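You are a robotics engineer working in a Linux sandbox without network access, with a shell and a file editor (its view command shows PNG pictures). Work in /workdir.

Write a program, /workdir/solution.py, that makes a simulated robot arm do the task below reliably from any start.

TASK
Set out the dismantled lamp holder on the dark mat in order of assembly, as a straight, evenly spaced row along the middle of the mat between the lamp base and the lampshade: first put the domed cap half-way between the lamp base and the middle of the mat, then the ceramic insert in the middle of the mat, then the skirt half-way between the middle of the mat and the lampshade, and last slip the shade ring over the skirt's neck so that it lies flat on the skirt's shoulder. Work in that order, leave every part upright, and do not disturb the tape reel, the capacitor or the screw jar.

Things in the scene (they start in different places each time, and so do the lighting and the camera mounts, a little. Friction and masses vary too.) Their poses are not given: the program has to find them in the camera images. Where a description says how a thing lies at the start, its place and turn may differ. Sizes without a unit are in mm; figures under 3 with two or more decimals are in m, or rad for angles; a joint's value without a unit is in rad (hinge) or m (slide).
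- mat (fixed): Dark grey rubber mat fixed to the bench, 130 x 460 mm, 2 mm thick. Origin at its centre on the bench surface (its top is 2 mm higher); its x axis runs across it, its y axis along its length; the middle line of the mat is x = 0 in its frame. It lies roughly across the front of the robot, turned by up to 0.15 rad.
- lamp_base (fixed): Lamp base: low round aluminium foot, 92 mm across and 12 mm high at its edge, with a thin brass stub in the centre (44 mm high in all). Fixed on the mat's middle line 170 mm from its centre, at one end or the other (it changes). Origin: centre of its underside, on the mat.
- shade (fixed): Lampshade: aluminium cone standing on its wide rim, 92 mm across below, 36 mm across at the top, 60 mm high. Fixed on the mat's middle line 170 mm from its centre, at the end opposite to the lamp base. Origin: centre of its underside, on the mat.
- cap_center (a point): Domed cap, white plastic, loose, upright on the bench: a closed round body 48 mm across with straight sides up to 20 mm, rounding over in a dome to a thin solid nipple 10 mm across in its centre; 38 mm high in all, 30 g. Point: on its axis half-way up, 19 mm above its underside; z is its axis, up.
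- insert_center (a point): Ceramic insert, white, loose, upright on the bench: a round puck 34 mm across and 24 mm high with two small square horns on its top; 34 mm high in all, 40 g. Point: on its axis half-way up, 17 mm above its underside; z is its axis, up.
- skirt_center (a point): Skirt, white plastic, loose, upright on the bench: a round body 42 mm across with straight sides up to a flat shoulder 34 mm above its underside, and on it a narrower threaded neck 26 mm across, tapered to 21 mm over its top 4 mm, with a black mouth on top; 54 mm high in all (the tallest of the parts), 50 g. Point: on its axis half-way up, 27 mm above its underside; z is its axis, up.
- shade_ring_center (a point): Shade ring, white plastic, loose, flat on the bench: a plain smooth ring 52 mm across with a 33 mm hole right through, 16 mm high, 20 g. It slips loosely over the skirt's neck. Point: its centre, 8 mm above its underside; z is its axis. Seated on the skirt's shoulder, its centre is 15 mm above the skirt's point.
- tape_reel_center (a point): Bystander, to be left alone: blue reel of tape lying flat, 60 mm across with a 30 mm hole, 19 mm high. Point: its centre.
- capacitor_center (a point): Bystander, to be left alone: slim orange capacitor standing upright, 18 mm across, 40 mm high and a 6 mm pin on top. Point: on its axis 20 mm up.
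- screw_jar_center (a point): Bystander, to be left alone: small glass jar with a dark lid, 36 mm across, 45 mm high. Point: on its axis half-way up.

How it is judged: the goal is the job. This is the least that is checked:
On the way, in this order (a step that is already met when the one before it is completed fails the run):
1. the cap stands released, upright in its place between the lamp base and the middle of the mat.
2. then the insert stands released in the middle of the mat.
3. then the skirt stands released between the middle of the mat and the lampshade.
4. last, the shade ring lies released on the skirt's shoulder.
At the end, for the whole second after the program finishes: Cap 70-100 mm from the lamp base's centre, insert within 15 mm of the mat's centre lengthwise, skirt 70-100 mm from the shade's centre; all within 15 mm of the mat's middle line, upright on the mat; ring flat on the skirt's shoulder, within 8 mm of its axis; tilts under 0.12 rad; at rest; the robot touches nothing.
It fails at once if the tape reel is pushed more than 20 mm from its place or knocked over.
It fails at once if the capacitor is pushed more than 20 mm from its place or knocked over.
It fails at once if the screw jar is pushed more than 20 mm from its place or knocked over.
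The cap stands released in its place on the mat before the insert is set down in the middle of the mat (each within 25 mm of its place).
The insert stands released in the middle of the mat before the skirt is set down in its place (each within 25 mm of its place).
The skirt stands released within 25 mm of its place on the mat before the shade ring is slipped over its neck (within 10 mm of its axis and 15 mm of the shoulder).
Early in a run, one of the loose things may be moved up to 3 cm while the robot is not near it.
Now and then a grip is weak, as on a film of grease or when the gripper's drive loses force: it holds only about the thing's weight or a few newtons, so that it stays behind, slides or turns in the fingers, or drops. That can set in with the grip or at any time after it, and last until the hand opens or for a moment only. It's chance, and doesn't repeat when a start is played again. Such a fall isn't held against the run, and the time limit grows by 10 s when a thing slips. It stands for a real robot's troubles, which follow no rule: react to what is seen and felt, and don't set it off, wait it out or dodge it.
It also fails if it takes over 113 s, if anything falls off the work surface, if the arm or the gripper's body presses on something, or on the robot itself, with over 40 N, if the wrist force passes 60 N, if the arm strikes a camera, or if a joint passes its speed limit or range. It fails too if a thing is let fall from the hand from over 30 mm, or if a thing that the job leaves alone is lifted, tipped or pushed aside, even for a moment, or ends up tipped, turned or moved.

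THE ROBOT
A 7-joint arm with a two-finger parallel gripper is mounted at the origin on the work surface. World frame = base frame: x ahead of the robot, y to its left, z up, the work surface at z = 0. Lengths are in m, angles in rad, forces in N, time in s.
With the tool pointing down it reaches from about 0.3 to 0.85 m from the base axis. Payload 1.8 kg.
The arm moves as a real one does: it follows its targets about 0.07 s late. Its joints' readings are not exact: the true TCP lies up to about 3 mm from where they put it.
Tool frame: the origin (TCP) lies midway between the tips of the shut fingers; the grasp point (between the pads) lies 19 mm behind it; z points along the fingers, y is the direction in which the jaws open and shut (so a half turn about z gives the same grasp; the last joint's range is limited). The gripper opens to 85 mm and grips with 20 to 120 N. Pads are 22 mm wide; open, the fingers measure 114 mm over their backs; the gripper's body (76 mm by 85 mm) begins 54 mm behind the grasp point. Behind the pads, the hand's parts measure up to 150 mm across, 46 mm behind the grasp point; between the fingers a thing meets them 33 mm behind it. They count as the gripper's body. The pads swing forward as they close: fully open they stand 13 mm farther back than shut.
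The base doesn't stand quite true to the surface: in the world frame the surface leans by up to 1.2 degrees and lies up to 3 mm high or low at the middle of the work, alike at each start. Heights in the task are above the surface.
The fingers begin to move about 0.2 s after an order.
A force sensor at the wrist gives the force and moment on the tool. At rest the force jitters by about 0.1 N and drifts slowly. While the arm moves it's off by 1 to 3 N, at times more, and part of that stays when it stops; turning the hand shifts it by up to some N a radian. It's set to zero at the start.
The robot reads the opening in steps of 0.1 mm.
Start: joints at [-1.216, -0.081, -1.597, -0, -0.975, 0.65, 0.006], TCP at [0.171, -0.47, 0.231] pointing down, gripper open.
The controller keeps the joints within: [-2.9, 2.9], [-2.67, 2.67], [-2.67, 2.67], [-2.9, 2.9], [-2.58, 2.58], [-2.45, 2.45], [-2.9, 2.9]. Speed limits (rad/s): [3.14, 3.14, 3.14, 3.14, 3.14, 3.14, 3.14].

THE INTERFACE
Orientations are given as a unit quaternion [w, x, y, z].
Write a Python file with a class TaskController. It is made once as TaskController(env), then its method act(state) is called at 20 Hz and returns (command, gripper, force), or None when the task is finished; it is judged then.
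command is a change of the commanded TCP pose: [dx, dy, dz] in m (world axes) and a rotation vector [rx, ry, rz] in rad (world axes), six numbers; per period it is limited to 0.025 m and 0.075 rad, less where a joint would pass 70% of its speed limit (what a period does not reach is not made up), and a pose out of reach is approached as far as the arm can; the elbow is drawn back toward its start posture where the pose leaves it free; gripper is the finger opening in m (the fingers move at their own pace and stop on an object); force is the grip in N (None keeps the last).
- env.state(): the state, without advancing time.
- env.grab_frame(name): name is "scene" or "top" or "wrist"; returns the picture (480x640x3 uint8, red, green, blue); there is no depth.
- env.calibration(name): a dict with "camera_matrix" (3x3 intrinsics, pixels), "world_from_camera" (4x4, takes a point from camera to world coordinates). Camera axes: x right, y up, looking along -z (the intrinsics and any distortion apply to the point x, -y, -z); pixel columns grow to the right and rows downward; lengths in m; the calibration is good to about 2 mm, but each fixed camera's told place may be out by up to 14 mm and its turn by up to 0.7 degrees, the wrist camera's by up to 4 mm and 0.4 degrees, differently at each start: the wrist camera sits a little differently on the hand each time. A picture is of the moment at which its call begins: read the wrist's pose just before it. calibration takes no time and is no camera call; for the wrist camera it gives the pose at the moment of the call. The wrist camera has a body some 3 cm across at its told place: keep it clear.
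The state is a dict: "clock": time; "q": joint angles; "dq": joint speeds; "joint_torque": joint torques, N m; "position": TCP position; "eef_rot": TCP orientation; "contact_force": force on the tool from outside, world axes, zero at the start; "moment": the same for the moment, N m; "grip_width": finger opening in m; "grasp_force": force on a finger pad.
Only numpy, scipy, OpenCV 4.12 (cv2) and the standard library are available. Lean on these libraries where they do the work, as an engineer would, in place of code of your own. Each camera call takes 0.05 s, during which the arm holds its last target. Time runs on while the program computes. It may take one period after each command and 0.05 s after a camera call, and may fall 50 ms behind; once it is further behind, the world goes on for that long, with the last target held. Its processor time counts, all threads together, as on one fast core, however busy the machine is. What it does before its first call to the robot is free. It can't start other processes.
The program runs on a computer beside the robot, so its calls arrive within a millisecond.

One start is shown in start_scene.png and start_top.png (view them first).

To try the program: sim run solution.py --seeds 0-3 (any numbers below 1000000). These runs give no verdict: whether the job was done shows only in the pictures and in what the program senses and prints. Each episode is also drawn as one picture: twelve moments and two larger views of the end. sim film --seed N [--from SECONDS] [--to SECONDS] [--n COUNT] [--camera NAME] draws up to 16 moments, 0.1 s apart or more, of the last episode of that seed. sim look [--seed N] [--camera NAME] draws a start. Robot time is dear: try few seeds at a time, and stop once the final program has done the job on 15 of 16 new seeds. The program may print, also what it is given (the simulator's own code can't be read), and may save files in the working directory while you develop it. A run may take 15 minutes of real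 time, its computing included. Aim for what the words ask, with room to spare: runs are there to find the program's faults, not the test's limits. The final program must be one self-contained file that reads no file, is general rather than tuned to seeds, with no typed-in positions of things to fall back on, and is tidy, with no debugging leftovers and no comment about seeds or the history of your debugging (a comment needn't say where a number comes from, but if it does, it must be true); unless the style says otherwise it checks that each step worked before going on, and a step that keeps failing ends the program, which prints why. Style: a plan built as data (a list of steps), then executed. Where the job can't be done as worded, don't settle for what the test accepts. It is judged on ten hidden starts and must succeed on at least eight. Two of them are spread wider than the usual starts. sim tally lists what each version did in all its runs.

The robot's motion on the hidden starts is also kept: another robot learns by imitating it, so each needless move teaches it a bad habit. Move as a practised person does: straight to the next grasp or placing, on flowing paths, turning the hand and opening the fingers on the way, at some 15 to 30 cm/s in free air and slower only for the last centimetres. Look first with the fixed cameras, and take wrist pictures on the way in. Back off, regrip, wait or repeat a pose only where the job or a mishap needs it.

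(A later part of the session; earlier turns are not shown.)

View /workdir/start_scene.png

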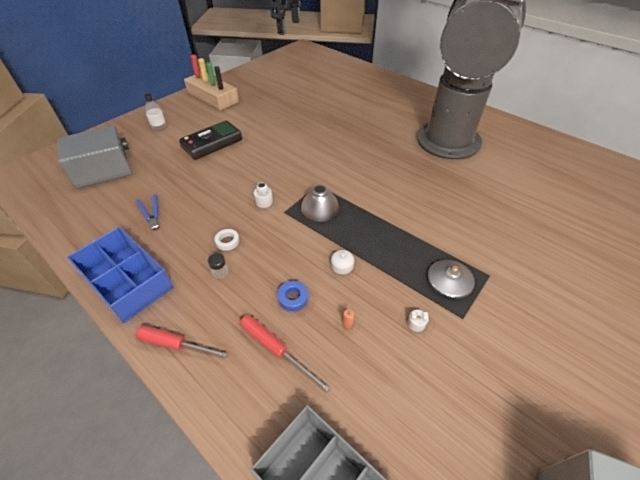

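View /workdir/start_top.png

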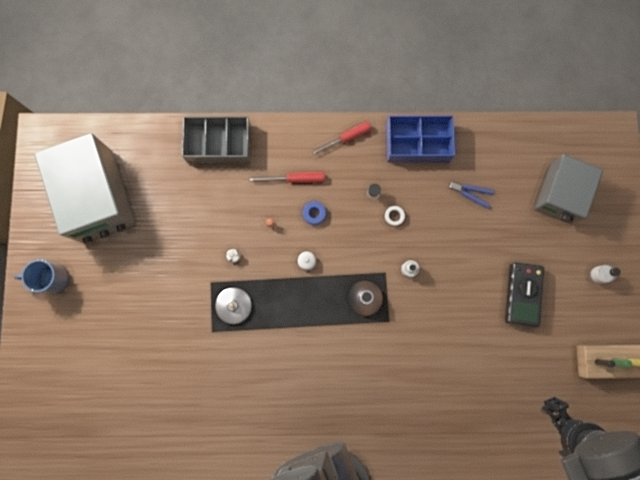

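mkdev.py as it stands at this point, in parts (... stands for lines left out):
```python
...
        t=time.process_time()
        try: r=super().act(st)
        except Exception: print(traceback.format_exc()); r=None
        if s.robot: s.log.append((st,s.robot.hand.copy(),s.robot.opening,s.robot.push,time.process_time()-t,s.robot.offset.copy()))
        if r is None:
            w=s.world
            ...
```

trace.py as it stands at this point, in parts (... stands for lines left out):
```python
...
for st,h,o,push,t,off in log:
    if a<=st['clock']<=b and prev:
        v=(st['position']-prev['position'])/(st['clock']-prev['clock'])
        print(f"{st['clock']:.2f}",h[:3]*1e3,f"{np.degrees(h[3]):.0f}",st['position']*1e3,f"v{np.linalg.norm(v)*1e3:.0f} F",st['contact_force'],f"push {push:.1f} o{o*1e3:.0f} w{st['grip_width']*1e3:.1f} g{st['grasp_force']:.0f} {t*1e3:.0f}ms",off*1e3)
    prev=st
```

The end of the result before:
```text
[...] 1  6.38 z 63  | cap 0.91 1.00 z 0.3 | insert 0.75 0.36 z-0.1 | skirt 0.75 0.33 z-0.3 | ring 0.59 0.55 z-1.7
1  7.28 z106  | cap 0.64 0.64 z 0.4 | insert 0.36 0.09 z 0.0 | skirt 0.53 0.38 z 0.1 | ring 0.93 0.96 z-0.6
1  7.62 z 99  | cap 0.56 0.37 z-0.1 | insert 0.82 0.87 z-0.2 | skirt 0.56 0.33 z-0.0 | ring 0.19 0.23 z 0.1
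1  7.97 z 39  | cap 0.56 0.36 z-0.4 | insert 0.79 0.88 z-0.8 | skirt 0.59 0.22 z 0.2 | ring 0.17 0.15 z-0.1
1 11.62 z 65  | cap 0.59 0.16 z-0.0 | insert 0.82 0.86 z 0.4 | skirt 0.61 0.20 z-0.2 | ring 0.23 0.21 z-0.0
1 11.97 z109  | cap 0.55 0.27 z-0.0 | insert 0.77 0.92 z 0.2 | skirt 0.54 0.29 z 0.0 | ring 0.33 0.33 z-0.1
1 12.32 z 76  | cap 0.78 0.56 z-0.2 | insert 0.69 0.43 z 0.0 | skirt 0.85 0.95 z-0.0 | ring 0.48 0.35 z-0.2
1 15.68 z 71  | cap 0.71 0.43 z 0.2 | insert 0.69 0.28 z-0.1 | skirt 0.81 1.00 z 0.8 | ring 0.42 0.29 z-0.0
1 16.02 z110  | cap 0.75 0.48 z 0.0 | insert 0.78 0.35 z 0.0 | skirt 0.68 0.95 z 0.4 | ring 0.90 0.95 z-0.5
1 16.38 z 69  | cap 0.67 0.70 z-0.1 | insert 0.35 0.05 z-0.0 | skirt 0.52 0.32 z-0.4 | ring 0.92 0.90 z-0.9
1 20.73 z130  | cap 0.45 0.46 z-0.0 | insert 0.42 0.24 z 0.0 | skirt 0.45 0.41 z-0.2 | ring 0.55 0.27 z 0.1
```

```bash
cd /workdir; python3 - <<'E'
s=open('solution.py').read()
def rep(a,b,n=1):
    global s
    assert s.count(a)>=1,a
    s=s.replace(a,b)
def between(a,b,new):
    global s
    i=s.index(a); j=s.index(b,i) if b else len(s)
    s=s[:i]+new+s[j:]
rep('[(6, 24), (6, 34)]','[(9, 24), (9, 34)]')
rep('''MAT_HALF =''','''SEATED_RING = shape("white", [(25.6, 0), (25.6, 16)], [(21, -34), (21, 0)], [(13, 16), (10.5, 20)])
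MAT_HALF =''')
rep('''        self.poses = self.identify(self.aligned(top, "top"), self.aligned(scene, "scene"))
''','''        self.poses = self.identify(self.aligned(top, "top"), self.aligned(scene, "scene"))
        bias = [match(scene, SHAPES[name], self.poses[name], 12 * MM)[1].p - self.poses[name].p for name in PARTS]
        self.mat_seen_by["scene"].p += np.median(bias, axis=0)
''')
between('    def in_sight(','    def see_from_afar','''    def in_sight(self, view, name, share=0.7):
        """Whether most of a thing would show in a picture, were it where it is believed to be."""
        points = self.poses[name].apply(rings(SHAPES[name].sections[0][:2]))
        return view.shows(view.project(points)[None]).mean() > share

    def is_free(self, point, name):
        """Whether no other thing is believed to be at a point; the ring and the skirt may share one."""
        return all(apart(point, pose.p) > 26 * MM for other, pose in self.poses.items()
                   if other != name and {name, other} != {"ring", "skirt"})

    def locate(self, view, name, guess, reach):
        """The pose of an upright thing within reach of a guess, from a wrist picture, or None."""
        seated = name == "ring" and guess.p[2] > self.resting(guess.p).p[2] + SHOULDER_HEIGHT / 2
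        solid = SEATED_RING if seated else SHAPES[name]
        score, pose = match(view, solid, guess, 8 * MM if seated else reach)
        if score < 0.5:
            return None
        prior = pose if seated else self.resting(pose.p)
        # A side in shadow draws the match toward the lit top, so try some starts nearer the camera too.
        toward = np.r_[view.camera.p[:2] - prior.p[:2], 0, 0, 0, 0] / (view.camera.p[2] - prior.p[2])
        fit = best_fit(view, solid, [prior.nudged(toward * d * MM) for d in (0, 7, 14, -7)],
                       spread(0.01, 0.01, 0.001, 1e-4, 1e-4, 1e-4), (8, 4, 3))
        enough = 0.72 if name in PARTS else 0.45
        return fit.pose if fit.support > enough and fit.visible > 0.6 and self.is_free(fit.pose.p, name) else None

    def see_things(self, view, names):
        """Update the named things from a wrist picture; gives the names of those that were found."""
        reach = 40 * MM if self.mat_pinned else 55 * MM
        found = {name: pose for name in names
                 if self.in_sight(view, name) and (pose := self.locate(view, name, self.poses[name], reach))}
        shifts = [(found[name].p - self.poses[name].p)[:2] for name in found.keys() - self.seen_close]
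        self.poses.update(found)
        self.seen_close.update(found)
        if shifts and not self.mat_pinned:
            gain = self.mat_doubt[:2, :2] @ np.linalg.inv(self.mat_doubt[:2, :2] + np.eye(2) * (4 * MM) ** 2)
            self.move_mat(self.mat.nudged(np.r_[gain @ np.median(shifts, axis=0), 0, 0, 0, 0]))
        return set(found)

''')
between('            free = all(apart','                self.poses[name] = self.resting','''            if score > 0.85 and self.is_free(pose.p, name) and apart(pose.p, old.p) > 9 * MM:
''')
rep('''def spread(*sigmas):''','''def best_fit(view, solid, priors, information, reaches):
    """The best fit of a thing's outline from several starts; a convincing one ends the trying."""
    fits = []
    for prior in priors:
        fits.append(fit_outline(view, solid.colour, lambda pose: outline(view, solid, pose), prior,
                                information, reaches))
        if fits[-1].support > 0.82:
            break
    return max(fits, key=lambda fit: fit.support)


def spread(*sigmas):''')
rep('''FREE_SPEED = 0.27
TURN_SPEED = 1.1
ACCELERATION = 0.7
''','''FREE_SPEED = 0.25
LIFT_SPEED = 0.17
TURN_SPEED = 1.1
ACCELERATION = 0.7
SWAY_PERIOD = 0.27      # smoothing over this time keeps the arm from swaying
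''')
between('class Trajectory:','    def at(self','''class Trajectory:
    """A path timed within the speed and acceleration limits.

    slow_ends are (length, speed) pairs: limits that hold over the path's last stretches.
    """

    def __init__(self, path, slow_ends=()):
        weights = np.r_[1, 1, 1, [FREE_SPEED / TURN_SPEED] * 2]
        covered = np.r_[0, np.cumsum(np.linalg.norm(np.diff(path * weights, axis=0), axis=1) + 1e-9)]
        s, ds = np.linspace(0, covered[-1], int(covered[-1] / MM) + 5, retstep=True)
        points = np.column_stack([np.interp(s, covered, column) for column in path.T])
        heading = uniform_filter1d(np.gradient(points, ds, axis=0), 15, axis=0)
        curvature = np.linalg.norm(np.gradient(heading[:, :3], ds, axis=0), axis=1)
        pace = np.maximum(np.linalg.norm(heading[:, :3] / [FREE_SPEED, FREE_SPEED, LIFT_SPEED], axis=1),
                          np.linalg.norm(heading[:, 3:], axis=1) / TURN_SPEED)
        squared = np.minimum(1 / np.maximum(pace, 1e-3) ** 2, 1.4 * ACCELERATION / (curvature + 1e-6))
        for length, speed in slow_ends:
            squared[s > s[-1] - length] = speed ** 2
        squared[[0, -1]] = 0
        speeds = np.sqrt((squared + 2 * ACCELERATION * np.abs(s[:, None] - s)).min(axis=1))
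        times = np.r_[0, np.cumsum(2 * ds / (speeds[1:] + speeds[:-1]))]
        self.times = np.arange(0, times[-1] + SWAY_PERIOD + 0.01, 0.01)
        sampled = np.column_stack([np.interp(self.times - SWAY_PERIOD / 2, times, column) for column in points.T])
        self.points = uniform_filter1d(sampled, round(SWAY_PERIOD / 0.01), axis=0, mode="nearest")
        self.duration = self.times[-1]

''')
between('PERIOD = 0.05','    @property\n    def tool','''PERIOD = 0.05
START = np.array([0.171, -0.47, 0.231])
GRIP_FORCE = 25.0
WEAK_GRIP = 5.0
TOUCH_FORCE = 4.0


class Robot:
    """Turns wanted hand poses into commands, and takes pictures."""

    def __init__(self, env):
        self.env = env
        self.state = env.state()
        self.hand = np.r_[START, np.arctan2(self.tool.R[1, 0], self.tool.R[0, 0]), 0]
        self.recent = deque([self.hand] * 5, maxlen=5)
        self.sent = tool_pose(self.hand)
        self.opening = 0.085
        self.resting_force = self.state["contact_force"][2]
        self.camera_error = np.zeros(3)
        self.camera_error = self.calibrate_wrist_camera()

''')
between('    def command(self','    def wait(','''    def command(self, hand):
        """The command that takes the arm's target to a hand pose."""
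        self.hand = hand.copy()
        self.recent.append(self.hand)
        wanted = tool_pose(hand)
        shift, spin = wanted.p - self.sent.p, Rotation.from_matrix(wanted.R @ self.sent.R.T).as_rotvec()
        twist = np.r_[shift / max(1, np.linalg.norm(shift) / 0.024), spin / max(1, np.linalg.norm(spin) / 0.073)]
        self.sent = self.sent.nudged(twist)
        return twist

    def make_up_lost_motion(self):
        """While moving slowly in the free, allow for any part of a command that the controller dropped."""
        if np.linalg.norm(self.recent[0] - self.recent[-1]) < 15 * MM:
            due = tool_pose(self.recent[-2])
            error = np.r_[self.tool.p - due.p, Rotation.from_matrix(self.tool.R @ due.R.T).as_rotvec()]
            play = np.repeat([3 * MM, 0.015], 3)
            self.sent = self.sent.nudged(0.25 * (error - np.clip(error, -play, play)))

''')
rep('''View(self.grab("wrist") if''','''View(self.env.grab_frame("wrist") if''')
between('        return View(self.grab(name)','    def calibrate_wrist','''        return View(self.env.grab_frame(name), self.env.calibration(name))

''')
between('class Motion:',None,'''class Motion:
    """Follows a trajectory whose goal may be corrected on the way; it ends in a descent from `enter`."""

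    def __init__(self, robot, path, enter=np.inf, slow_ends=()):
        self.robot = robot
        self.trajectory = Trajectory(path, slow_ends)
        points = self.trajectory.points
        self.start, self.goal = points[0], points[-1].copy()
        self.descent_time = self.trajectory.times[np.flatnonzero(points[:, 2] > enter - 1e-4).max(initial=0)]
        self.time, self.rate = 0.0, 1.0
        self.filtered = np.zeros((2, 5))
        self.last_look = -np.inf

    @property
    def left(self):
        return self.trajectory.duration - self.time

    @property
    def to_descent(self):
        return self.descent_time - self.time

    @property
    def travelled(self):
        return apart(self.robot.hand, self.start)

    def advance(self, periods=1.0, hold=False):
        """The next command. The descent waits for a correction to be made, and for as long as it is held."""
        under_way = self.travelled > 20 * MM or self.to_descent < 0.4
        correction = (self.goal - self.trajectory.points[-1]) * under_way
        self.filtered[0] += 0.35 * (correction - self.filtered[0])
        self.filtered[1] += 0.35 * (self.filtered[0] - self.filtered[1])
        amiss = np.linalg.norm((correction - self.filtered[1]) * [1, 1, 0, 0.05, 0.05])
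        room = max(self.to_descent, 0)
        wait = hold or amiss > 3 * MM + 0.05 * room
        self.rate = min(1.0, self.rate + 0.2, room / 0.3 if wait else 1.0)
        self.time += PERIOD * periods * self.rate
        return self.robot.command(self.trajectory.at(self.time) + self.filtered[1])

    def may_look(self):
        return self.robot.clock - self.last_look > 0.3

    def look(self, hold=False):
        """Take a wrist picture in passing; the steps around it make up for most of the period it takes."""
        yield self.advance(1.3, hold)
        view = self.robot.wrist_view()
        self.last_look = self.robot.clock
        self.time += 0.3 * PERIOD * self.rate
        return view

    def brake(self):
        for periods in (0.7, 0.45, 0.2):
            yield self.advance(periods)


# ---------------------------------------------------------------- the job

YAWS = np.radians(np.arange(-200, 201, 5))
PICK_SLACK = 20 * MM
RELEASE_SLACK = 14 * MM
SQUEEZE = 8 * MM        # fingers that lose a part stop this far short of its width
OVERTRAVEL = 3 * MM
LANDING = ((18 * MM, 0.05), (OVERTRAVEL + 2 * MM, 0.012))
THREADING = ((30 * MM, 0.035), (OVERTRAVEL + 2 * MM, 0.012))
ATTEMPTS = 6


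class TaskController:
    def __init__(self, env):
        self.env = env
        self.robot = self.world = None
        self.unchecked = None
        self.script = self.run()

    def act(self, state):
        if self.robot:
            self.robot.sense(state)
        command = next(self.script, None)
        return None if command is None else (command, self.robot.opening, GRIP_FORCE)

    def run(self):
        """Work through the plan, always on the first step whose result is not in place."""
        tries = Counter()
        try:
            self.robot = Robot(self.env)
            self.world = World(self.robot.fixed_view("top"), self.robot.fixed_view("scene"))
            while (step := self.next_step()) or self.unchecked:
                tries[step] += 1
                if tries[step] > ATTEMPTS:
                    raise Failure(f"the {step.part if step else 'row'} is not in place after {ATTEMPTS} attempts")
                try:
                    yield from self.execute(step) if step else self.withdraw()
                except Mishap as mishap:
                    print(f"{self.robot.clock:.1f} s: {mishap}")
                    for part in mishap.look_for:
                        yield from self.find(part)
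            yield from self.rise(0.1)
            print("done: the row is laid out and the ring is seated")
        except Failure as failure:
            print(f"stopped: {failure}")

    def next_step(self):
        return next((step for step in PLAN if not self.world.done(step)), None)

    def execute(self, step):
        grip = yield from self.pick(step)
        yield from self.place(step, grip)

    def observe(self, view, held=None):
        """Update the world from a wrist picture; gives the names of the things that were found."""
        self.world.see_mat(view)
        return self.world.see_things(view, self.world.poses.keys() - {held})

    def shows_mat_end(self):
        return not self.world.mat_pinned and self.world.mat_end_shows(self.robot.wrist_view(picture=False))

    def check_placing(self, found):
        """Raise unless the part that was set down last is among the things just found."""
        part, self.unchecked = self.unchecked, None
        if part and part not in found:
            raise Mishap(f"the {part} is not seen where it was set down", *(["skirt"] * (part == "ring")), part)

    # ---- picking

    def choose_grasp(self, step):
        """Hand pose and opening for a part: clear of its neighbours, with little turning before and after."""
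        world, part = self.world, step.part
        width, height = GRASPS[part]
        point = world.poses[part].apply(UP * height)
        cost, gaps = crowding(world, point, YAWS, width + PICK_SLACK, [part])
        later, _ = crowding(world, world.target(step).apply(UP * height), YAWS, width + RELEASE_SLACK,
                            [part, step.onto])
        total = cost + np.abs(YAWS - self.robot.hand[3]) + (later + np.abs(YAWS[:, None] - YAWS)).min(axis=1)
        best = np.argmin(total)
        return np.r_[point, YAWS[best], 0], width + PICK_SLACK - np.clip(2 * (7 * MM - gaps[best]), 0, 10 * MM)

    def height_around(self, point):
        """The top of the tallest thing that the open fingers could meet near a point."""
        cylinders = self.world.obstacles()
        near = apart(cylinders, point) - cylinders[:, 2] < 0.1
        return cylinders[near, 3].max(initial=CLUTTER_HEIGHT)

    def pick(self, step):
        """Go to a part, looking on the way, and close on it. Gives the part's pose in the tool frame."""
        robot, world, part = self.robot, self.world, step.part
        width, height = GRASPS[part]
        goal, opening = self.choose_grasp(step)
        leave, enter = self.height_around(robot.hand), self.height_around(goal) + 6 * MM
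        if not self.unchecked and apart(robot.hand, goal) < 5 * MM and abs(goal[3] - robot.hand[3]) < 0.1:
            robot.opening = opening
            return (yield from self.close_on(part, Motion(robot, np.array([robot.hand, goal]))))
        nearby = apart(robot.hand, goal) < 0.06
        cruise = max(enter, leave) + 10 * MM if nearby else max(LOOK_HEIGHT, enter + 40 * MM)
        motion = Motion(robot, arch(robot.hand, goal, leave, cruise, enter, 0.08), enter, [(10 * MM, 0.06)])
        sure, misses = False, 0
        while not sure or motion.to_descent > 0:
            clear = robot.tool.p[2] > leave
            if clear:
                robot.opening = opening
            if (clear or motion.to_descent < 0.15) and motion.may_look():
                due = not sure and (motion.to_descent < 0.15 or apart(robot.tool.p, goal) < 0.09
                                    and world.in_sight(robot.wrist_view(picture=False), part, 0.95))
                if due or self.unchecked or (not sure and self.shows_mat_end()):
                    found = self.observe((yield from motion.look(hold=not sure)))
                    misses += due and part not in found
                    try:
                        self.check_placing(found)
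                        self.check_order(step)
                        if misses > 2:
                            raise Mishap(f"the {part} is not where it was expected", part)
                    except Mishap:
                        yield from motion.brake()
                        raise
                    sure = due and part in found
                    goal[:3] = world.poses[part].apply(UP * height)
                    if sure and crowding(world, goal[:3], goal[3:4], opening, [part])[1][0] < 8 * MM:
                        goal, opening = self.choose_grasp(step)
                    motion.goal = goal
            yield motion.advance(hold=not sure)
        robot.opening = opening
        return (yield from self.close_on(part, motion))

    def check_order(self, step):
        if self.next_step() is not step:
            raise Mishap("the row is not as it was thought to be")

    def close_on(self, part, motion):
        """Finish the way down around a part and grip it. Gives the part's pose in the tool frame."""
        robot, world = self.robot, self.world
        width, opening = GRASPS[part][0], robot.opening
        while motion.left > 0:
            robot.make_up_lost_motion()
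            if robot.push > 2 * TOUCH_FORCE:
                raise Mishap(f"the fingers met something on the way down to the {part}", part)
            if motion.left < 0.15:
                robot.opening = width - SQUEEZE
            yield motion.advance()
        robot.opening = width - SQUEEZE
        world.see_from_afar(world.aligned(robot.fixed_view("scene"), "scene"), world.poses.keys() - {part})
        yield from robot.wait(0.8, lambda: robot.state["grasp_force"] > GRIP_FORCE / 2)
        if abs(robot.width - width) > 4.5 * MM or robot.state["grasp_force"] < WEAK_GRIP:
            yield from self.let_go(opening)
            raise Mishap(f"the fingers have no proper hold of the {part}", part)
        grip = robot.tool.inverse() @ world.poses[part]
        grip.p[1] = 0
        return grip

    # ---- placing

    def see_grip(self, view, part, grip):
        """The held part's pose in the tool frame: as believed, unless the picture shows it has shifted."""
        axes, held = np.kron(np.eye(2), view.tool.R), view.tool @ grip
        information = axes @ spread(0.003, 0.001, 0.003, 0.01, 0.04, 1e-4) @ axes.T
        starts = [held.nudged(np.r_[-slide * MM * UP, angle * view.tool.R[:, 1]])
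                  for slide, angle in ((0, 0), (6, 0), (12, 0), (18, 0), (5, 0.35), (5, -0.35))]
        fit = best_fit(view, SHAPES[part], starts, information, (14, 6, 4, 3))
        self.last_fit = fit
        return view.tool.inverse() @ fit.pose if fit.support > 0.65 else grip

    def hand_for(self, target, grip, yaw):
        """The hand pose that stands a held part upright on a target, and a little beyond."""
        lean = np.arctan2(grip.R[0, 2], -grip.R[2, 2])
        hand = np.r_[0, 0, 0, yaw, -np.clip(lean, -0.5, 0.5) * (abs(lean) > 0.15)]
        hand[:3] = target.p - tool_pose(hand).R @ grip.p - OVERTRAVEL * UP
        return hand

    def place(self, step, grip):
        """Carry the held part to its place, watching the grip, lower it until it touches, and let go."""
        robot, world, part = self.robot, self.world, step.part
        width, height = GRASPS[part]
        cost, _ = crowding(world, world.target(step).apply(UP * height), YAWS, width + RELEASE_SLACK,
                           [part, step.onto])
        yaw = YAWS[np.argmin(cost + np.abs(YAWS - robot.hand[3]))]
        goal = self.hand_for(world.target(step), grip, yaw)
        slow_ends = THREADING if step.onto else LANDING
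        enter = goal[2] + slow_ends[0][0] + 2 * MM
        motion = Motion(robot, carry_path(world, part, robot.hand, goal, grip.p[2], enter), enter, slow_ends)
        seen_at = None
        while motion.to_descent > 0:
            to_go = apart(robot.hand, motion.goal)
            due = to_go < 0.1 and motion.travelled > 25 * MM and (seen_at is None or seen_at > 0.11)
            if motion.may_look() and (due or (motion.to_descent > 0.5 and self.shows_mat_end())):
                view = yield from motion.look()
                grip, seen_at = self.see_grip(view, part, grip), to_go
                view.hide((view.tool @ grip).apply(1.1 * rings(np.vstack(SHAPES[part].sections))))
                self.observe(view, held=part)
                motion.goal = self.hand_for(world.target(step), grip, yaw)
            yield motion.advance()
            yield from self.watch_grip(part, grip, motion)
            if robot.state["grasp_force"] < WEAK_GRIP and motion.travelled < 6 * MM:
                yield from self.put_back(part, grip, motion.start)
                raise Mishap(f"the grip on the {part} is too weak", part)
        short = yield from self.land(part, grip, motion)
        if step.onto and short > 12 * MM:
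            yield from self.put_aside(part, grip)
            raise Mishap(f"the {part} does not slip over the {step.onto}", part, step.onto)
        yield from self.let_go(width + RELEASE_SLACK)
        target = world.target(step)
        world.poses[part] = Pose(np.r_[(robot.tool @ grip).p[:2], target.p[2]], target.R)
        self.unchecked = part

    def watch_grip(self, part, grip, motion):
        """Stop and raise if the fingers have lost the part."""
        robot, width = self.robot, GRASPS[part][0]
        if robot.width < width - SQUEEZE + 2 * MM and robot.state["grasp_force"] < WEAK_GRIP:
            self.world.poses[part] = self.world.resting(robot.tool.p)
            yield from motion.brake()
            yield from self.let_go(width + PICK_SLACK)
            raise Mishap(f"the {part} has slipped out of the fingers", part)

    def land(self, part, grip, motion):
        """Finish a descent, stopping at the first touch. Gives how far short of the expected touch it ended."""
        robot = self.robot
        while motion.left > -0.1 and robot.push < TOUCH_FORCE:
            robot.make_up_lost_motion()
            yield motion.advance()
            yield from self.watch_grip(part, grip, motion)
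        robot.hand[2] = max(robot.hand[2], robot.tool.p[2] + 0.2 * MM)
        return robot.hand[2] - motion.goal[2] - OVERTRAVEL

    def put_back(self, part, grip, hand):
        path = np.array([self.robot.hand, hand - np.r_[0, 0, MM, 0, 0]])
        yield from self.land(part, grip, Motion(self.robot, path, slow_ends=[(1.0, 0.03)]))
        yield from self.let_go(GRASPS[part][0] + RELEASE_SLACK)

    def put_aside(self, part, grip):
        raise Failure("todo put aside")
        yield

    def let_go(self, opening):
        robot = self.robot
        robot.opening = opening
        yield from robot.wait(1.0, lambda: robot.width > opening - 8 * MM)

    # ---- looking again

    def go(self, *waypoints):
        motion = Motion(self.robot, np.array([self.robot.hand, *waypoints]))
        while motion.left > 0:
            yield motion.advance()

    def rise(self, height):
        hand = self.robot.hand
        if hand[2] < height:
            yield from self.go(np.r_[hand[:2], height, hand[3:]])

    def find(self, part):
        robot, world = self.robot, self.world
        for height, reach in ((0.0, 0.04), (0.13, 0.1)):
            yield from self.rise(height)
            view = robot.wrist_view()
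            if pose := world.locate(view, part, world.resting(world.poses[part].p), reach):
                world.poses[part] = pose
                return
        raise Failure(f"the {part} is lost")

    def withdraw(self):
        """Lift the hand clear and check the finished row."""
        robot, world = self.robot, self.world
        yield from self.rise(0.12)
        world.see_from_afar(world.aligned(robot.fixed_view("scene"), "scene"), ["cap", "insert"])
        self.check_placing(self.observe(robot.wrist_view()))
''')
rep('''    """The current step has to start again."""
''','''    """The current step has to start again, after a fresh look for the named parts."""

    def __init__(self, message, *look_for):
        super().__init__(message)
        self.look_for = look_for
''')
open('solution.py','w').write(s)
E
sed -i 's/,s.robot.offset.copy()))/,np.zeros(3)))/' mkdev.py; sed -i 's/ms",off\*1e3)/ms")/' trace.py
bash go.sh 0-3; python3 notes.py 0; python3 trace.py 2 0 9
```

```text
seed 0: ran (25.21 s, 0.21 s of it while the program computed)
  peaks : {'wrist_N': 7.93, 'joint_speed': 0.27}
    done: the row is laid out and the ring is seated
    END cap[ 0.6 85.1 -0.7] insert[ 0.3  0.8 -0.2] skirt[ -0.  -85.1   0.1] ring[  1.1 -85.1  33.9]
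seed 1: ran (25.78 s, 0.23 s of it while the program computed)
  peaks : {'wrist_N': 5.7, 'joint_speed': 0.29}
    done: the row is laid out and the ring is seated
    END cap[ 0.1 86.9 -1.3] insert[-1.   1.3  0.1] skirt[ -0.6 -84.6   0.2] ring[ -1.8 -83.5  34. ]
seed 2: ran (27.23 s, 0.13 s of it while the program computed)
  peaks : {'wrist_N': 6.91, 'joint_speed': 0.39}
    done: the row is laid out and the ring is seated
    END cap[-1.5 86.4  0.9] insert[1.2 0.7 0.7] skirt[ -0.5 -85.    0.6] ring[ -0.3 -84.5  34.2]
seed 3: ran (26.99 s, 0.14 s of it while the program computed)
  peaks : {'wrist_N': 8.46, 'joint_speed': 0.3}
    done: the row is laid out and the ring is seated
    END cap[ 0.2 87.4 -0.2] insert[-0.2  0.   0.6] skirt[ -0.6 -84.4  -0.3] ring[ -1.  -83.7  33.4]
4 run
--- 0
 1.91 see z173 mat [540.1  78.4   1.9] [-0.   0.  -8.7] False cap[-6.1  2.  -0.3]
 2.31 see z133 mat [538.7  76.1   3.4] [-0.1 -0.1 -8.6] True cap[-0.8 -1.4  1.6]
 5.71 grip cap [-1.3  0.   5.6] -> (array([-0.4,  0.2,  6.5]), 'tilt 0.01') sup 0.95
 5.71 see z91 mat [537.9  77.    1.9] [-0.2 -0.1 -8.4] True ring[-0.9  0.2 -2. ]
 7.41 let go at [550.6 160.9   5.7] push 0.4 w 46.9
 8.36 see z63 mat [537.9  77.1   1.6] [-0.1 -0.1 -8.4] True cap[ 0.6 -0.6 -1.6]
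 9.21 see z93 mat [538.2  76.    1.6] [-0.2 -0.1 -8.4] True insert[-0.8 -2.3 -0.8]
11.61 grip insert [1.2 0.  7.8] -> (array([1.2, 0. , 7.8]), 'tilt 0.01') sup 0.53
11.61 see z80 mat [537.8  76.1   1.6] [-0.1 -0.1 -8.4] True cap[ 0.  -0.   0.8]
12.91 let go at [537.9  77.7   9. ] push 5.1 w 32.7
13.81 see z58 mat [537.7  76.1   1.7] [-0.1 -0.1 -8.4] True insert[1.4 0.5 0. ]
14.41 see z107 mat [538.1  76.1   1.8] [-0.2  0.1 -8.4] True insert[-0.4  0.7  0. ] ring[-0.3  0.6 -0.3] skirt[-0.3 -1.1 -0.1]
16.41 grip skirt [-0.8  0.  13.7] -> (array([ 0.2, -0.2, 11.7]), 'tilt 0.01') sup 0.90
16.41 see z49 mat [538.2  76.1   1.7] [-0.1  0.1 -8.4] True
17.36 let go at [524.9  -7.3  14.8] push 17.3 w 41.1
18.31 see z71 mat [537.8  76.4   1.7] [-0.1  0.2 -8.4] True skirt[0.5 0.4 0.2]
18.81 see z105 mat [538.1  76.4   1.7] [-0.1  0.3 -8.4] True insert[ 0.1 -0.1 -0.1] ring[-0.  -0.1 -0.2] skirt[-0.5  0.  -0.2]
21.01 grip ring [-0.3  0.   2.5] -> (array([0.4, 0.3, 4.2]), 'tilt 0.04') sup 0.86
21.01 see z83 mat [538.1  76.4   1.7] [-0.1  0.3 -8.4] True skirt[-0.1 -0.2  0.1]
22.51 let go at [525.9  -6.9  39.5] push 6.7 w 49.6
23.86 see z118 mat [537.8  76.6   1.7] [-0.1  0.3 -8.4] True ring[ 1.4 -0.3 -0.3]
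0.33 [ 171.3 -469.6  231.0] -70 [ 169.3 -464.0  222.4] v1 F [ 0.1 -0.3  0.1] push 0.0 o68 w85.4 g0 1ms
0.38 [ 171.8 -468.8  231.0] -70 [ 169.2 -463.7  222.1] v9 F [-0.1 -0.3 -0.6] push -0.4 o68 w85.4 g0 1ms
0.43 [ 172.9 -467.1  231.0] -70 [ 169.1 -463.4  221.6] v13 F [-0.1  0.1 -0.9] push -0.5 o68 w85.4 g0 1ms
0.48 [ 174.7 -464.3  231.0] -70 [ 169.2 -463.6  222.0] v11 F [-0.1 -0.2 -0.7] push -0.2 o68 w85.4 g0 1ms
0.53 [ 177.4 -460.2  231.0] -70 [ 170.2 -463.4  223.5] v35 F [-0.4 -0.2 -0.7] push -0.2 o68 w79.9 g0 1ms
0.58 [ 181.1 -454.7  230.9] -70 [ 172.7 -463.1  226.1] v74 F [ 0.5 -0.4 -0.1] push 0.3 o68 w73.2 g0 2ms
0.63 [ 185.7 -447.7  230.8] -70 [ 176.0 -461.5  228.9] v91 F [-1.3 -0.1  0.3] push 0.5 o68 w68.3 g0 1ms
0.68 [ 191.1 -439.5  230.7] -70 [ 179.8 -456.7  230.3] v125 F [ 0.2 -0.8  0.9] push 0.8 o68 w68.0 g0 1ms
0.73 [ 197.1 -430.3  230.4] -70 [ 184.3 -449.6  230.5] v170 F [-0.2 -1.3 -0.2] push -0.2 o68 w68.0 g0 1ms
0.78 [ 203.6 -420.5  230.2] -70 [ 189.6 -441.1  230.5] v200 F [-0.9 -1.1  0.7] push 0.5 o68 w68.0 g0 2ms
0.83 [ 210.3 -410.2  229.8] -70 [ 195.7 -432.1  230.6] v217 F [ 0.0 -1.0  0.3] push 0.1 o68 w68.0 g0 2ms
0.88 [ 217.2 -399.8  229.4] -71 [ 202.2 -422.4  230.6] v234 F [ 1.4 -1.0  1.1] push 0.6 o68 w68.0 g0 2ms
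0.93 [ 224.1 -389.4  228.9] -71 [ 209.0 -412.2  230.5] v246 F [-0.5 -0.9 -0.1] push -0.5 o68 w68.0 g0 1ms
0.98 [ 230.9 -378.9  228.3] -71 [ 215.9 -401.7  230.2] v251 F [-0.8  0.4  1.9] push 1.1 o68 w68.0 g0 2ms
1.03 [ 237.8 -368.5  227.7] -71 [ 222.8 -391.2  229.9] v251 F [ 0.2 -0.0  0.5] push -0.2 o68 w68.0 g0 1ms
1.08 [ 244.6 -358.1  227.0] -71 [ 229.7 -380.7  229.5] v251 F [ 0.4 -1.3 -0.5] push -0.8 o68 w68.0 g0 1ms
1.13 [ 251.5 -347.7  226.3] -71 [ 236.6 -370.3  228.9] v250 F [ 0.2 -1.3  1.3] push 0.7 o68 w68.0 g0 1ms
1.18 [ 258.3 -337.3  225.5] -72 [ 243.4 -359.9  228.3] v250 F [-1.5 -1.4 -1.0] push -1.1 o68 w68.0 g0 1ms
1.23 [ 265.1 -326.9  224.6] -72 [ 250.2 -349.5  227.6] v249 F [-0.8 -1.3  0.2] push 0.1 o68 w68.0 g0 3ms
1.28 [ 272.0 -316.6  223.7] -72 [ 257.1 -339.1  226.9] v249 F [ 0.0 -2.1 -0.4] push -0.4 o68 w68.0 g0 1ms
1.33 [ 278.8 -306.2  222.6] -72 [ 263.9 -328.7  226.1] v249 F [ 0.3 -1.4 -2.3] push -1.7 o68 w68.0 g0 1ms
1.38 [ 285.6 -295.8  221.6] -73 [ 270.7 -318.3  225.2] v249 F [ 0.0 -1.0 -2.2] push -1.1 o68 w68.0 g0 1ms
1.43 [ 292.4 -285.5  220.4] -73 [ 277.5 -307.9  224.2] v249 F [ 0.5 -0.6 -2.1] push -0.7 o68 w68.0 g0 1ms
1.48 [ 299.2 -275.2  219.2] -73 [ 284.3 -297.6  223.2] v249 F [ 1.2 -0.3 -2.3] push -0.6 o68 w68.0 g0 1ms
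1.53 [ 306.0 -264.8  218.0] -73 [ 291.1 -287.2  222.1] v249 F [ 0.7  0.7 -2.5] push -0.6 o68 w68.0 g0 2ms
1.58 [ 312.8 -254.5  216.6] -74 [ 297.9 -276.9  220.9] v249 F [-0.1  1.8 -0.2] push 1.2 o68 w68.0 g0 2ms
1.63 [ 319.6 -244.2  215.2] -74 [ 304.7 -266.5  219.7] v249 F [ 0.6 -0.5 -1.1] push 0.2 o68 w68.0 g0 1ms
1.68 [ 326.3 -233.9  213.8] -74 [ 311.5 -256.2  218.4] v248 F [ 0.2 -0.6 -1.1] push 0.2 o68 w68.0 g0 1ms
1.73 [ 333.1 -223.7  212.2] -75 [ 318.2 -245.9  217.0] v248 F [ 0.0 -0.8 -0.9] push 0.3 o68 w68.0 g0 1ms
1.78 [ 339.8 -213.4  210.7] -75 [ 325.0 -235.6  215.5] v248 F [ 0.2  0.2 -1.1] push 0.0 o68 w68.0 g0 2ms
1.83 [ 346.6 -203.2  209.0] -75 [ 331.6 -225.2  214.0] v248 F [ 1.3 -0.2 -0.9] push 0.1 o68 w68.0 g0 0ms
1.88 [ 353.3 -192.9  207.3] -76 [ 338.0 -214.8  212.4] v248 F [ 0.5 -0.4  1.1] push 1.5 o68 w68.0 g0 1ms
1.93 [ 360.0 -182.7  205.5] -76 [ 344.0 -204.1  211.1] v246 F [-2.4 -0.3 -0.7] push -0.2 o68 w68.0 g0 1ms
1.98 [ 366.7 -172.5  203.7] -76 [ 350.1 -193.6  210.3] v244 F [-1.6  0.7 -0.9] push -0.3 o68 w68.0 g0 1ms
2.03 [ 373.4 -162.3  201.8] -77 [ 356.6 -183.3  209.4] v244 F [-0.5  0.7  0.1] push 0.5 o68 w68.0 g0 1ms
2.08 [ 380.1 -152.2  199.8] -77 [ 363.5 -173.3  207.6] v246 F [ 0.7 -0.1 -0.3] push 0.1 o68 w68.0 g0 1ms
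2.13 [ 386.8 -142.0  197.8] -77 [ 369.9 -163.1  205.5] v246 F [ 0.0  0.6 -0.5] push -0.1 o68 w68.0 g0 2ms
2.18 [ 393.5 -131.9  195.8] -78 [ 376.1 -152.8  202.9] v246 F [ 1.0  2.6 -0.3] push 0.1 o68 w68.0 g0 1ms
2.23 [ 400.1 -121.8  193.6] -78 [ 381.8 -142.3  199.7] v246 F [-0.6  0.7 -0.7] push -0.2 o68 w68.0 g0 2ms
2.28 [ 406.8 -111.7  191.4] -78 [ 387.3 -131.9  196.3] v246 F [ 1.9 -0.7 -0.8] push -0.2 o68 w68.0 g0 2ms
2.33 [ 413.4 -101.6  189.2] -79 [ 392.9 -121.6  193.2] v243 F [ 0.3  0.6 -1.5] push -0.6 o68 w68.0 g0 1ms
2.38 [420.0 -91.6 186.9] -79 [ 399.4 -111.7  190.9] v242 F [-2.1 -0.6 -0.4] push 0.3 o68 w68.0 g0 1ms
2.43 [426.6 -81.6 184.5] -79 [ 406.2 -101.8  188.8] v244 F [-1.1 -0.1  0.4] push 0.8 o68 w68.0 g0 1ms
2.48 [433.2 -71.6 182.1] -80 [412.9 -91.9 186.6] v242 F [-0.5 -0.6  0.2] push 0.4 o68 w68.0 g0 1ms
2.53 [439.8 -61.6 179.6] -80 [419.3 -82.0 184.2] v241 F [-0.2 -0.4  0.6] push 0.5 o68 w68.0 g0 1ms
2.58 [446.3 -51.6 177.1] -80 [425.8 -72.1 181.8] v242 F [-0.3  0.4  0.4] push 0.2 o68 w68.0 g0 2ms
2.63 [452.9 -41.7 174.5] -81 [432.3 -62.2 179.3] v242 F [-0.4 -1.5  0.1] push 0.0 o68 w68.0 g0 1ms
2.68 [461.3 -28.8 171.0] -81 [438.9 -52.4 176.7] v242 F [-1.5 -0.5 -0.8] push -0.6 o68 w68.0 g0 2ms
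2.73 [468.1 -16.2 167.3] -82 [445.6 -42.6 174.1] v243 F [ 0.6  0.2 -2.3] push -1.5 o68 w68.0 g0 9ms
2.83 [472.4  -6.6 164.3] -82 [456.8 -25.2 168.5] v214 F [-0.3  1.4 -2.1] push -1.0 o68 w68.0 g0 0ms
2.88 [476.7   2.9 161.2] -82 [459.9 -20.2 166.9] v122 F [-3.8 -3.7 -0.1] push 0.8 o68 w68.0 g0 0ms
2.93 [481.3  12.4 158.1] -82 [466.6  -7.6 164.4] v291 F [ 0.9  4.2 -0.2] push 0.5 o68 w68.0 g0 0ms
2.98 [486.2  22.0 154.9] -83 [469.9   0.9 161.0] v193 F [-0.5 -1.0 -0.1] push 0.4 o68 w68.0 g0 0ms
3.03 [491.5  31.6 151.8] -83 [474.2  10.1 157.7] v214 F [ 0.6 -0.9  0.7] push 0.8 o68 w68.0 g0 0ms
3.08 [497.0  41.2 148.7] -83 [478.7  20.2 154.5] v230 F [-0.3  0.8 -0.5] push -0.3 o68 w68.0 g0 0ms
3.13 [502.7  50.8 145.5] -83 [484.3  29.3 151.4] v222 F [ 0.3 -0.8  0.7] push 0.6 o68 w68.0 g0 0ms
3.18 [508.6  60.4 142.3] -84 [490.1  39.0 148.3] v234 F [ 0.2 -1.2  0.2] push 0.1 o68 w68.0 g0 0ms
3.23 [514.6  70.1 139.0] -84 [496.3  48.6 145.1] v239 F [ 0.5 -2.8 -0.8] push -0.6 o68 w68.0 g0 0ms
3.28 [520.7  79.7 135.8] -84 [502.2  58.1 141.8] v232 F [ 0.2 -0.8 -1.5] push -0.9 o68 w68.0 g0 0ms
3.33 [526.8  89.2 132.3] -84 [508.0  67.7 138.5] v234 F [ 0.9 -1.7  0.2] push 0.5 o68 w68.0 g0 1ms
3.38 [532.9  98.6 128.7] -84 [514.1  77.2 135.1] v236 F [-0.9 -0.4  0.7] push 0.7 o68 w68.0 g0 0ms
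3.43 [538.9 107.8 124.7] -84 [520.2  86.7 131.7] v236 F [-0.7  0.8  0.2] push 0.2 o68 w68.0 g0 0ms
3.48 [544.7 116.7 120.4] -85 [526.3  96.1 128.1] v236 F [-0.8  0.2  0.1] push 0.1 o68 w68.0 g0 1ms
3.53 [550.2 125.2 115.6] -85 [532.4 105.3 124.2] v234 F [2.0 0.4 0.7] push 0.5 o68 w68.0 g0 1ms
3.58 [555.4 133.1 110.2] -85 [538.3 114.3 120.0] v231 F [ 0.5 -0.1  0.7] push 0.3 o68 w68.0 g0 2ms
3.63 [561.2 141.9 102.5] -85 [544.0 122.9 115.2] v227 F [-0.4 -1.2  0.4] push -0.0 o68 w68.0 g0 1ms
3.68 [565.7 149.0  93.5] -85 [549.4 131.0 109.9] v221 F [-1.0 -2.5  1.3] push 0.7 o68 w68.0 g0 31ms
3.78 [568.2 152.8  85.9] -85 [555.5 143.3  97.6] v185 F [-1.8  2.1 -1.0] push -1.2 o68 w68.0 g0 1ms
3.83 [569.8 155.3  77.8] -85 [557.8 145.5  94.0] v97 F [-2.7 -2.1  2.3] push 1.6 o68 w68.0 g0 0ms
3.88 [570.7 156.8  69.5] -85 [564.0 151.5  88.1] v207 F [1.2 1.8 2.3] push 1.1 o68 w68.0 g0 1ms
3.93 [571.1 157.5  61.0] -85 [564.9 155.1  79.5] v188 F [1.1 1.6 0.8] push -0.3 o68 w68.0 g0 1ms
3.98 [571.1 157.6  52.5] -85 [565.3 156.1  70.6] v179 F [ 0.1  1.0 -1.3] push -1.8 o68 w68.0 g0 0ms
4.03 [571.0 157.5  44.0] -85 [568.2 157.2  63.6] v154 F [ 1.6 -0.9 -1.3] push -1.3 o68 w68.0 g0 0ms
4.08 [570.8 157.3  35.8] -85 [571.8 158.4  57.1] v149 F [ 1.3 -1.2  0.3] push 0.2 o68 w68.0 g0 0ms
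4.13 [570.7 157.2  28.3] -85 [573.0 158.6  49.2] v160 F [-0.1 -0.8  0.4] push 0.3 o68 w68.0 g0 0ms
4.18 [570.7 157.1  21.8] -85 [571.7 158.1  40.0] v185 F [-2.6  0.3  0.3] push 0.1 o68 w68.0 g0 0ms
4.23 [570.6 157.0  16.3] -85 [570.0 157.8  31.0] v183 F [-0.6 -0.1 -0.6] push -0.6 o68 w68.0 g0 0ms
4.28 [570.6 157.0  11.8] -85 [569.1 157.6  23.3] v156 F [ 0.5  0.5 -0.6] push -0.4 o68 w68.0 g0 0ms
4.33 [570.5 157.0   8.3] -85 [569.0 157.4  17.1] v123 F [ 0.7 -0.3 -1.2] push -0.7 o68 w68.0 g0 0ms
4.38 [570.5 156.9   5.7] -85 [569.3 157.5  12.4] v94 F [-1.1 -0.4 -0.8] push -0.2 o68 w68.0 g0 0ms
4.43 [570.5 156.9   3.9] -85 [569.6 157.7   8.9] v71 F [-0.4 -0.3 -0.6] push 0.0 o68 w68.0 g0 1ms
4.48 [570.5 156.9   2.6] -85 [569.9 157.7   6.4] v51 F [-0.7  0.1  0.1] push 0.5 o68 w68.0 g0 0ms
4.53 [570.5 156.9   1.8] -85 [570.2 157.7   4.6] v36 F [-0.9 -0.2  0.0] push 0.3 o40 w68.0 g0 0ms
4.58 [570.5 156.9   1.5] -85 [570.4 157.9   3.4] v24 F [-0.3 -0.2  0.0] push 0.2 o40 w68.0 g0 1ms
4.63 [570.5 156.9   1.5] -85 [570.5 157.9   2.7] v15 F [-0.2 -0.3  0.1] push 0.2 o40 w68.0 g0 0ms
4.68 [570.5 156.9   1.5] -85 [570.5 157.8   2.3] v7 F [-0.2 -0.6  0.0] push 0.1 o40 w68.0 g0 10ms
4.78 [570.5 156.9   1.5] -85 [570.8 158.0   2.5] v3 F [ 0.0 -0.2 -0.1] push -0.1 o40 w62.2 g0 0ms
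4.83 [570.5 156.9   1.5] -85 [570.8 157.9   2.4] v2 F [ 0.3 -0.2 -0.1] push 0.0 o40 w54.9 g0 0ms
4.88 [570.5 156.9   1.5] -85 [570.7 157.9   2.3] v3 F [-0.6 -0.9  8.8] push 8.3 o40 w47.5 g9 0ms
4.93 [570.5 156.9   1.6] -85 [571.7 158.2   3.1] v26 F [ 0.6 -0.3 -0.0] push -0.4 o40 w46.9 g26 20ms
4.98 [570.5 156.9   2.0] -85 [571.5 158.2   2.6] v11 F [ 0.8 -0.6 10.6] push 9.6 o40 w46.9 g27 0ms
5.03 [570.5 156.9   3.0] -85 [571.3 158.0   2.7] v5 F [-0.4 -0.5 -0.5] push -1.0 o40 w46.9 g26 0ms
5.08 [570.5 156.9   5.0] -85 [571.3 158.0   2.7] v1 F [-0.2 -0.5  0.5] push -0.0 o40 w46.9 g26 0ms
5.13 [570.5 156.9   8.3] -85 [571.3 158.0   2.7] v0 F [-0.0 -0.7  1.2] push 0.5 o40 w46.9 g26 0ms
5.18 [570.5 156.9  13.1] -85 [571.3 158.0   2.7] v0 F [ 0.2 -0.3  1.1] push 0.2 o40 w46.9 g26 0ms
5.23 [570.5 156.9  19.3] -85 [569.8 157.5   3.1] v33 F [ 1.1  0.2 -2.0] push -2.3 o40 w46.9 g26 0ms
5.28 [570.5 156.8  26.5] -85 [566.0 156.2   5.4] v92 F [-0.7 -0.5 -1.9] push -1.6 o40 w46.9 g26 0ms
5.33 [570.5 156.6  34.5] -85 [564.2 155.6  10.6] v110 F [-0.9 -0.3 -2.7] push -1.8 o40 w46.9 g26 0ms
5.38 [570.4 155.9  42.9] -85 [564.7 155.7  18.4] v158 F [-1.0  0.7 -2.7] push -1.2 o40 w46.9 g26 0ms
5.43 [570.3 154.5  51.3] -85 [566.8 156.1  28.4] v203 F [-0.8  0.6 -0.6] push 0.6 o40 w46.9 g26 0ms
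5.48 [570.0 152.1  59.3] -85 [569.0 156.2  39.0] v218 F [-0.8  0.8 -0.8] push 0.3 o40 w46.9 g26 0ms
5.53 [569.7 148.3  66.6] -85 [570.3 155.5  49.2] v205 F [-1.5  0.5  0.2] push 0.9 o40 w46.9 g26 0ms
5.58 [569.2 142.9  72.9] -85 [570.7 153.5  58.3] v187 F [-1.8  2.0  0.7] push 1.0 o40 w46.9 g26 0ms
5.63 [568.5 135.9  77.8] -85 [570.4 150.2  66.3] v173 F [-0.5  0.8  0.1] push 0.3 o40 w46.9 g26 0ms
5.68 [567.6 127.1  81.2] -85 [570.0 145.2  73.0] v168 F [ 1.1  0.2 -0.8] push -0.4 o40 w46.9 g26 1ms
5.73 [566.7 117.0  83.3] -85 [569.7 138.6  78.8] v176 F [ 0.1 -0.8 -0.3] push 0.0 o40 w46.9 g26 0ms
5.78 [565.6 105.8  84.3] -85 [571.1 130.6  84.5] v198 F [-0.0  0.4  0.8] push 0.8 o40 w46.9 g26 0ms
5.83 [564.4  93.9  84.6] -85 [571.9 120.7  88.5] v213 F [1.2 1.2 0.9] push 0.7 o40 w46.9 g26 0ms
5.88 [563.3  81.5  84.7] -85 [570.0 109.3  89.7] v232 F [ 1.3 -2.3  0.5] push 0.1 o40 w46.9 g26 0ms
5.93 [562.1  69.1  84.7] -85 [567.1  97.0  89.3] v253 F [-1.5 -2.7 -2.0] push -1.7 o40 w46.9 g26 0ms
5.98 [560.9  56.6  84.7] -85 [565.3  84.4  88.8] v255 F [ 0.1  0.0 -1.0] push -0.5 o40 w46.9 g26 0ms
6.03 [559.7  44.2  84.7] -85 [564.0  71.7  88.6] v255 F [-1.8  0.7  1.3] push 1.3 o40 w46.9 g26 0ms
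6.08 [558.5  31.8  84.7] -85 [562.9  59.1  88.6] v253 F [-1.9 -0.6  0.2] push 0.1 o40 w46.9 g26 0ms
6.13 [557.3  19.3  84.7] -85 [561.7  46.6  88.6] v252 F [-0.5 -0.7 -0.7] push -0.6 o40 w46.9 g26 0ms
6.18 [556.1   6.9  84.7] -85 [560.5  34.1  88.6] v252 F [-0.5  1.1 -0.4] push -0.2 o40 w46.9 g26 0ms
6.23 [554.9  -5.6  84.7] -85 [559.3  21.6  88.7] v251 F [-0.5 -0.6 -0.5] push -0.2 o40 w46.9 g26 0ms
6.28 [553.7 -18.0  84.7] -85 [558.1   9.1  88.7] v251 F [-0.4 -1.0 -0.8] push -0.3 o40 w46.9 g26 0ms
6.33 [552.5 -30.5  84.7] -85 [556.9  -3.4  88.7] v251 F [-0.2  0.7 -1.0] push -0.4 o40 w46.9 g26 0ms
6.38 [551.3 -42.9  84.7] -85 [555.6 -15.9  88.7] v251 F [-0.7  0.3 -2.0] push -1.0 o40 w46.9 g26 0ms
6.43 [550.1 -55.3  84.7] -85 [554.4 -28.4  88.7] v251 F [ 0.6 -0.2 -1.2] push -0.1 o40 w46.9 g26 0ms
6.48 [548.9 -67.8  84.7] -85 [553.2 -40.8  88.7] v251 F [0.7 1.2 0.6] push 1.2 o40 w46.9 g26 0ms
6.53 [547.7 -80.2  84.7] -85 [552.0 -53.3  88.7] v251 F [ 2.7 -1.3 -0.8] push -0.1 o40 w46.9 g26 0ms
6.58 [546.5 -92.7  84.7] -85 [550.7 -65.8  88.7] v251 F [ 1.2 -1.1 -1.4] push -0.6 o40 w46.9 g26 0ms
6.63 [ 545.3 -105.1   84.7] -85 [549.0 -78.2  88.7] v251 F [-1.6 -1.8 -0.9] push -0.0 o40 w46.9 g26 0ms
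6.68 [ 543.8 -121.3   84.7] -85 [547.2 -90.6  88.7] v250 F [-0.2  0.2 -2.4] push -1.1 o40 w46.9 g26 1ms
6.73 [ 542.3 -137.5   84.9] -85 [ 545.0 -102.9   88.6] v250 F [ 2.0  0.9 -1.5] push -0.1 o40 w46.9 g26 19ms
6.83 [ 541.3 -149.7   84.9] -85 [ 541.0 -126.7   87.5] v241 F [ 0.2 -4.4 -0.4] push 0.7 o40 w46.9 g26 0ms
6.88 [ 540.3 -161.4   84.3] -85 [ 540.1 -131.3   87.4] v95 F [1.3 4.9 1.0] push 1.5 o40 w46.9 g26 0ms
6.93 [ 539.4 -172.1   82.9] -85 [ 539.0 -145.8   87.5] v291 F [ 0.5 -0.2  1.5] push 1.4 o40 w46.9 g26 0ms
6.98 [ 538.6 -181.5   80.3] -85 [ 537.9 -160.2   87.4] v289 F [ 0.4 -3.7  0.9] push 0.6 o40 w46.9 g26 0ms
7.03 [ 537.9 -189.2   76.1] -85 [ 537.6 -169.8   86.4] v193 F [0.1 1.0 0.1] push -0.2 o40 w46.9 g26 0ms
7.08 [ 537.4 -195.0   70.4] -85 [ 537.0 -179.7   84.3] v201 F [ 0.1 -0.0  0.8] push 0.4 o40 w46.9 g26 0ms
7.13 [ 537.1 -199.0   63.6] -85 [ 535.8 -188.8   80.9] v196 F [ 1.5 -1.7  0.8] push 0.2 o40 w46.9 g26 0ms
7.18 [ 536.9 -201.4   55.9] -85 [ 535.2 -194.9   75.5] v164 F [-0.0 -1.4  0.7] push 0.1 o40 w46.9 g26 0ms
7.23 [ 536.7 -202.7   48.1] -85 [ 535.5 -199.1   68.4] v165 F [-0.7 -0.7  0.3] push -0.2 o40 w46.9 g26 0ms
7.28 [ 536.7 -203.3   40.7] -85 [ 536.9 -202.3   61.3] v159 F [-0.7 -1.7  1.2] push 0.5 o40 w46.9 g26 0ms
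7.33 [ 536.7 -203.4   34.3] -85 [ 538.9 -204.4   54.1] v154 F [-0.3 -0.6 -0.4] push -0.7 o40 w46.9 g26 0ms
7.38 [ 536.7 -203.4   28.9] -85 [ 539.2 -204.7   46.0] v164 F [-0.4 -0.6 -0.4] push -0.5 o40 w46.9 g26 0ms
7.43 [ 536.7 -203.4   24.7] -85 [ 537.5 -203.8   37.5] v173 F [-0.3 -1.4 -0.4] push -0.4 o40 w46.9 g26 0ms
7.48 [ 536.7 -203.4   21.3] -85 [ 535.8 -203.2   30.4] v147 F [-0.1 -0.6 -1.4] push -0.9 o40 w46.9 g26 0ms
7.53 [ 536.7 -203.4   18.5] -85 [ 535.3 -203.2   25.3] v104 F [-0.2 -0.7 -0.8] push -0.3 o40 w46.9 g26 0ms
7.58 [ 536.7 -203.4   16.1] -85 [ 535.8 -203.2   21.8] v69 F [ 0.2 -0.7  0.0] push 0.4 o40 w46.9 g26 0ms
7.63 [ 536.7 -203.4   14.0] -85 [ 536.6 -203.5   19.5] v50 F [ 0.2 -0.6 -0.6] push -0.1 o40 w46.9 g26 1ms
7.68 [ 536.7 -203.4   12.2] -85 [ 537.1 -203.8   17.5] v41 F [ 0.1 -1.2 -0.3] push 0.1 o40 w46.9 g26 0ms
7.73 [ 536.7 -203.4   10.8] -85 [ 537.3 -203.9   15.6] v40 F [-0.3 -0.6 -1.1] push -0.5 o40 w46.9 g26 0ms
7.78 [ 536.7 -203.4    9.7] -85 [ 537.1 -203.7   13.6] v39 F [-1.0 -0.1 -1.0] push -0.3 o40 w46.9 g26 0ms
7.83 [ 536.7 -203.4    9.0] -85 [ 536.9 -203.7   11.9] v34 F [-0.6 -1.4 -0.7] push 0.0 o40 w46.9 g26 0ms
7.88 [ 536.7 -203.4    8.4] -85 [ 536.6 -203.6   10.6] v27 F [-0.6 -1.1 -0.4] push 0.2 o40 w46.9 g26 0ms
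7.93 [ 536.7 -203.4    7.8] -85 [ 536.6 -203.5    9.7] v18 F [-0.5 -0.6 -0.6] push 0.0 o40 w46.9 g26 0ms
7.98 [ 536.7 -203.4    7.3] -85 [ 536.7 -203.6    9.1] v12 F [-0.3 -0.3 -0.2] push 0.3 o40 w46.9 g26 0ms
8.03 [ 536.7 -203.4    6.8] -85 [ 536.9 -203.7    8.6] v10 F [-0.2 -0.4 -0.1] push 0.3 o40 w46.9 g26 0ms
8.08 [ 536.7 -203.4    6.3] -85 [ 537.0 -203.6    8.1] v11 F [-0.2 -0.1  0.1] push 0.3 o40 w46.9 g26 0ms
8.13 [ 536.7 -203.4    6.0] -85 [ 537.0 -203.4    7.6] v12 F [-0.1 -0.2 -0.1] push 0.1 o40 w46.9 g26 1ms
8.18 [ 536.7 -203.4    5.7] -85 [ 536.8 -203.3    7.0] v12 F [-0.4 -0.7  0.9] push 0.7 o40 w46.9 g26 0ms
8.23 [ 536.7 -203.4    5.6] -85 [ 537.0 -203.4    7.0] v4 F [-0.5 -0.5  3.2] push 2.5 o40 w46.9 g26 0ms
8.28 [ 536.7 -203.4    5.5] -85 [ 537.0 -203.4    6.9] v0 F [-1.1 -0.2  4.7] push 3.4 o40 w46.9 g26 0ms
8.33 [ 536.7 -203.4    5.4] -85 [ 537.0 -203.4    6.9] v0 F [-1.5 -0.2  5.5] push 3.6 o40 w46.9 g26 0ms
8.38 [ 536.7 -203.4    5.4] -85 [ 537.0 -203.4    6.9] v0 F [-1.8 -0.1  6.5] push 3.9 o40 w46.9 g26 0ms
8.43 [ 536.7 -203.4    5.4] -85 [ 537.0 -203.4    6.9] v0 F [-1.8 -0.0  6.9] push 3.8 o40 w46.9 g26 0ms
8.48 [ 536.7 -203.4    5.4] -85 [ 537.0 -203.4    6.9] v0 F [-1.7 -0.0  6.8] push 3.1 o40 w46.9 g26 0ms
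8.53 [ 536.7 -203.4    7.1] -85 [ 537.0 -203.4    6.9] v0 F [-1.8  0.1  6.9] push 2.6 o62 w46.9 g26 0ms
8.58 [ 536.7 -203.4    7.1] -85 [ 537.0 -203.4    6.9] v0 F [-1.7  0.1  6.8] push 1.8 o62 w46.9 g26 0ms
8.63 [ 536.7 -203.4    7.1] -85 [ 537.0 -203.4    6.9] v0 F [-1.8 -0.0  6.9] push 1.3 o62 w46.9 g26 0ms
8.68 [ 536.7 -203.4    7.1] -85 [ 537.0 -203.4    6.9] v0 F [-1.6  0.0  6.8] push 0.9 o62 w46.9 g26 0ms
8.73 [ 536.7 -203.4    7.1] -85 [ 537.0 -203.4    6.9] v0 F [-1.7  0.0  6.7] push 0.5 o62 w46.9 g26 0ms
8.78 [ 536.7 -203.4    7.1] -85 [ 537.2 -203.4    6.2] v14 F [ 0.7 -0.9 -0.3] push -5.8 o62 w52.7 g0 0ms
8.83 [ 536.7 -203.4    7.2] -85 [ 536.0 -203.0    5.7] v27 F [-1.1 -0.4 -0.3] push -5.2 o62 w60.0 g0 6ms
8.88 [ 536.7 -203.4    7.6] -85 [ 536.9 -203.4    6.1] v20 F [ 0.2 -0.6 -0.2] push -4.5 o62 w61.9 g0 0ms
8.93 [ 536.7 -203.4    8.6] -85 [ 537.1 -203.4    6.5] v9 F [ 0.2 -0.3  0.1] push -3.6 o62 w62.0 g0 0ms
8.98 [ 536.7 -203.4   10.6] -85 [ 536.8 -203.3    6.1] v11 F [-0.0 -0.5 -0.2] push -3.3 o62 w62.0 g0 0ms
```

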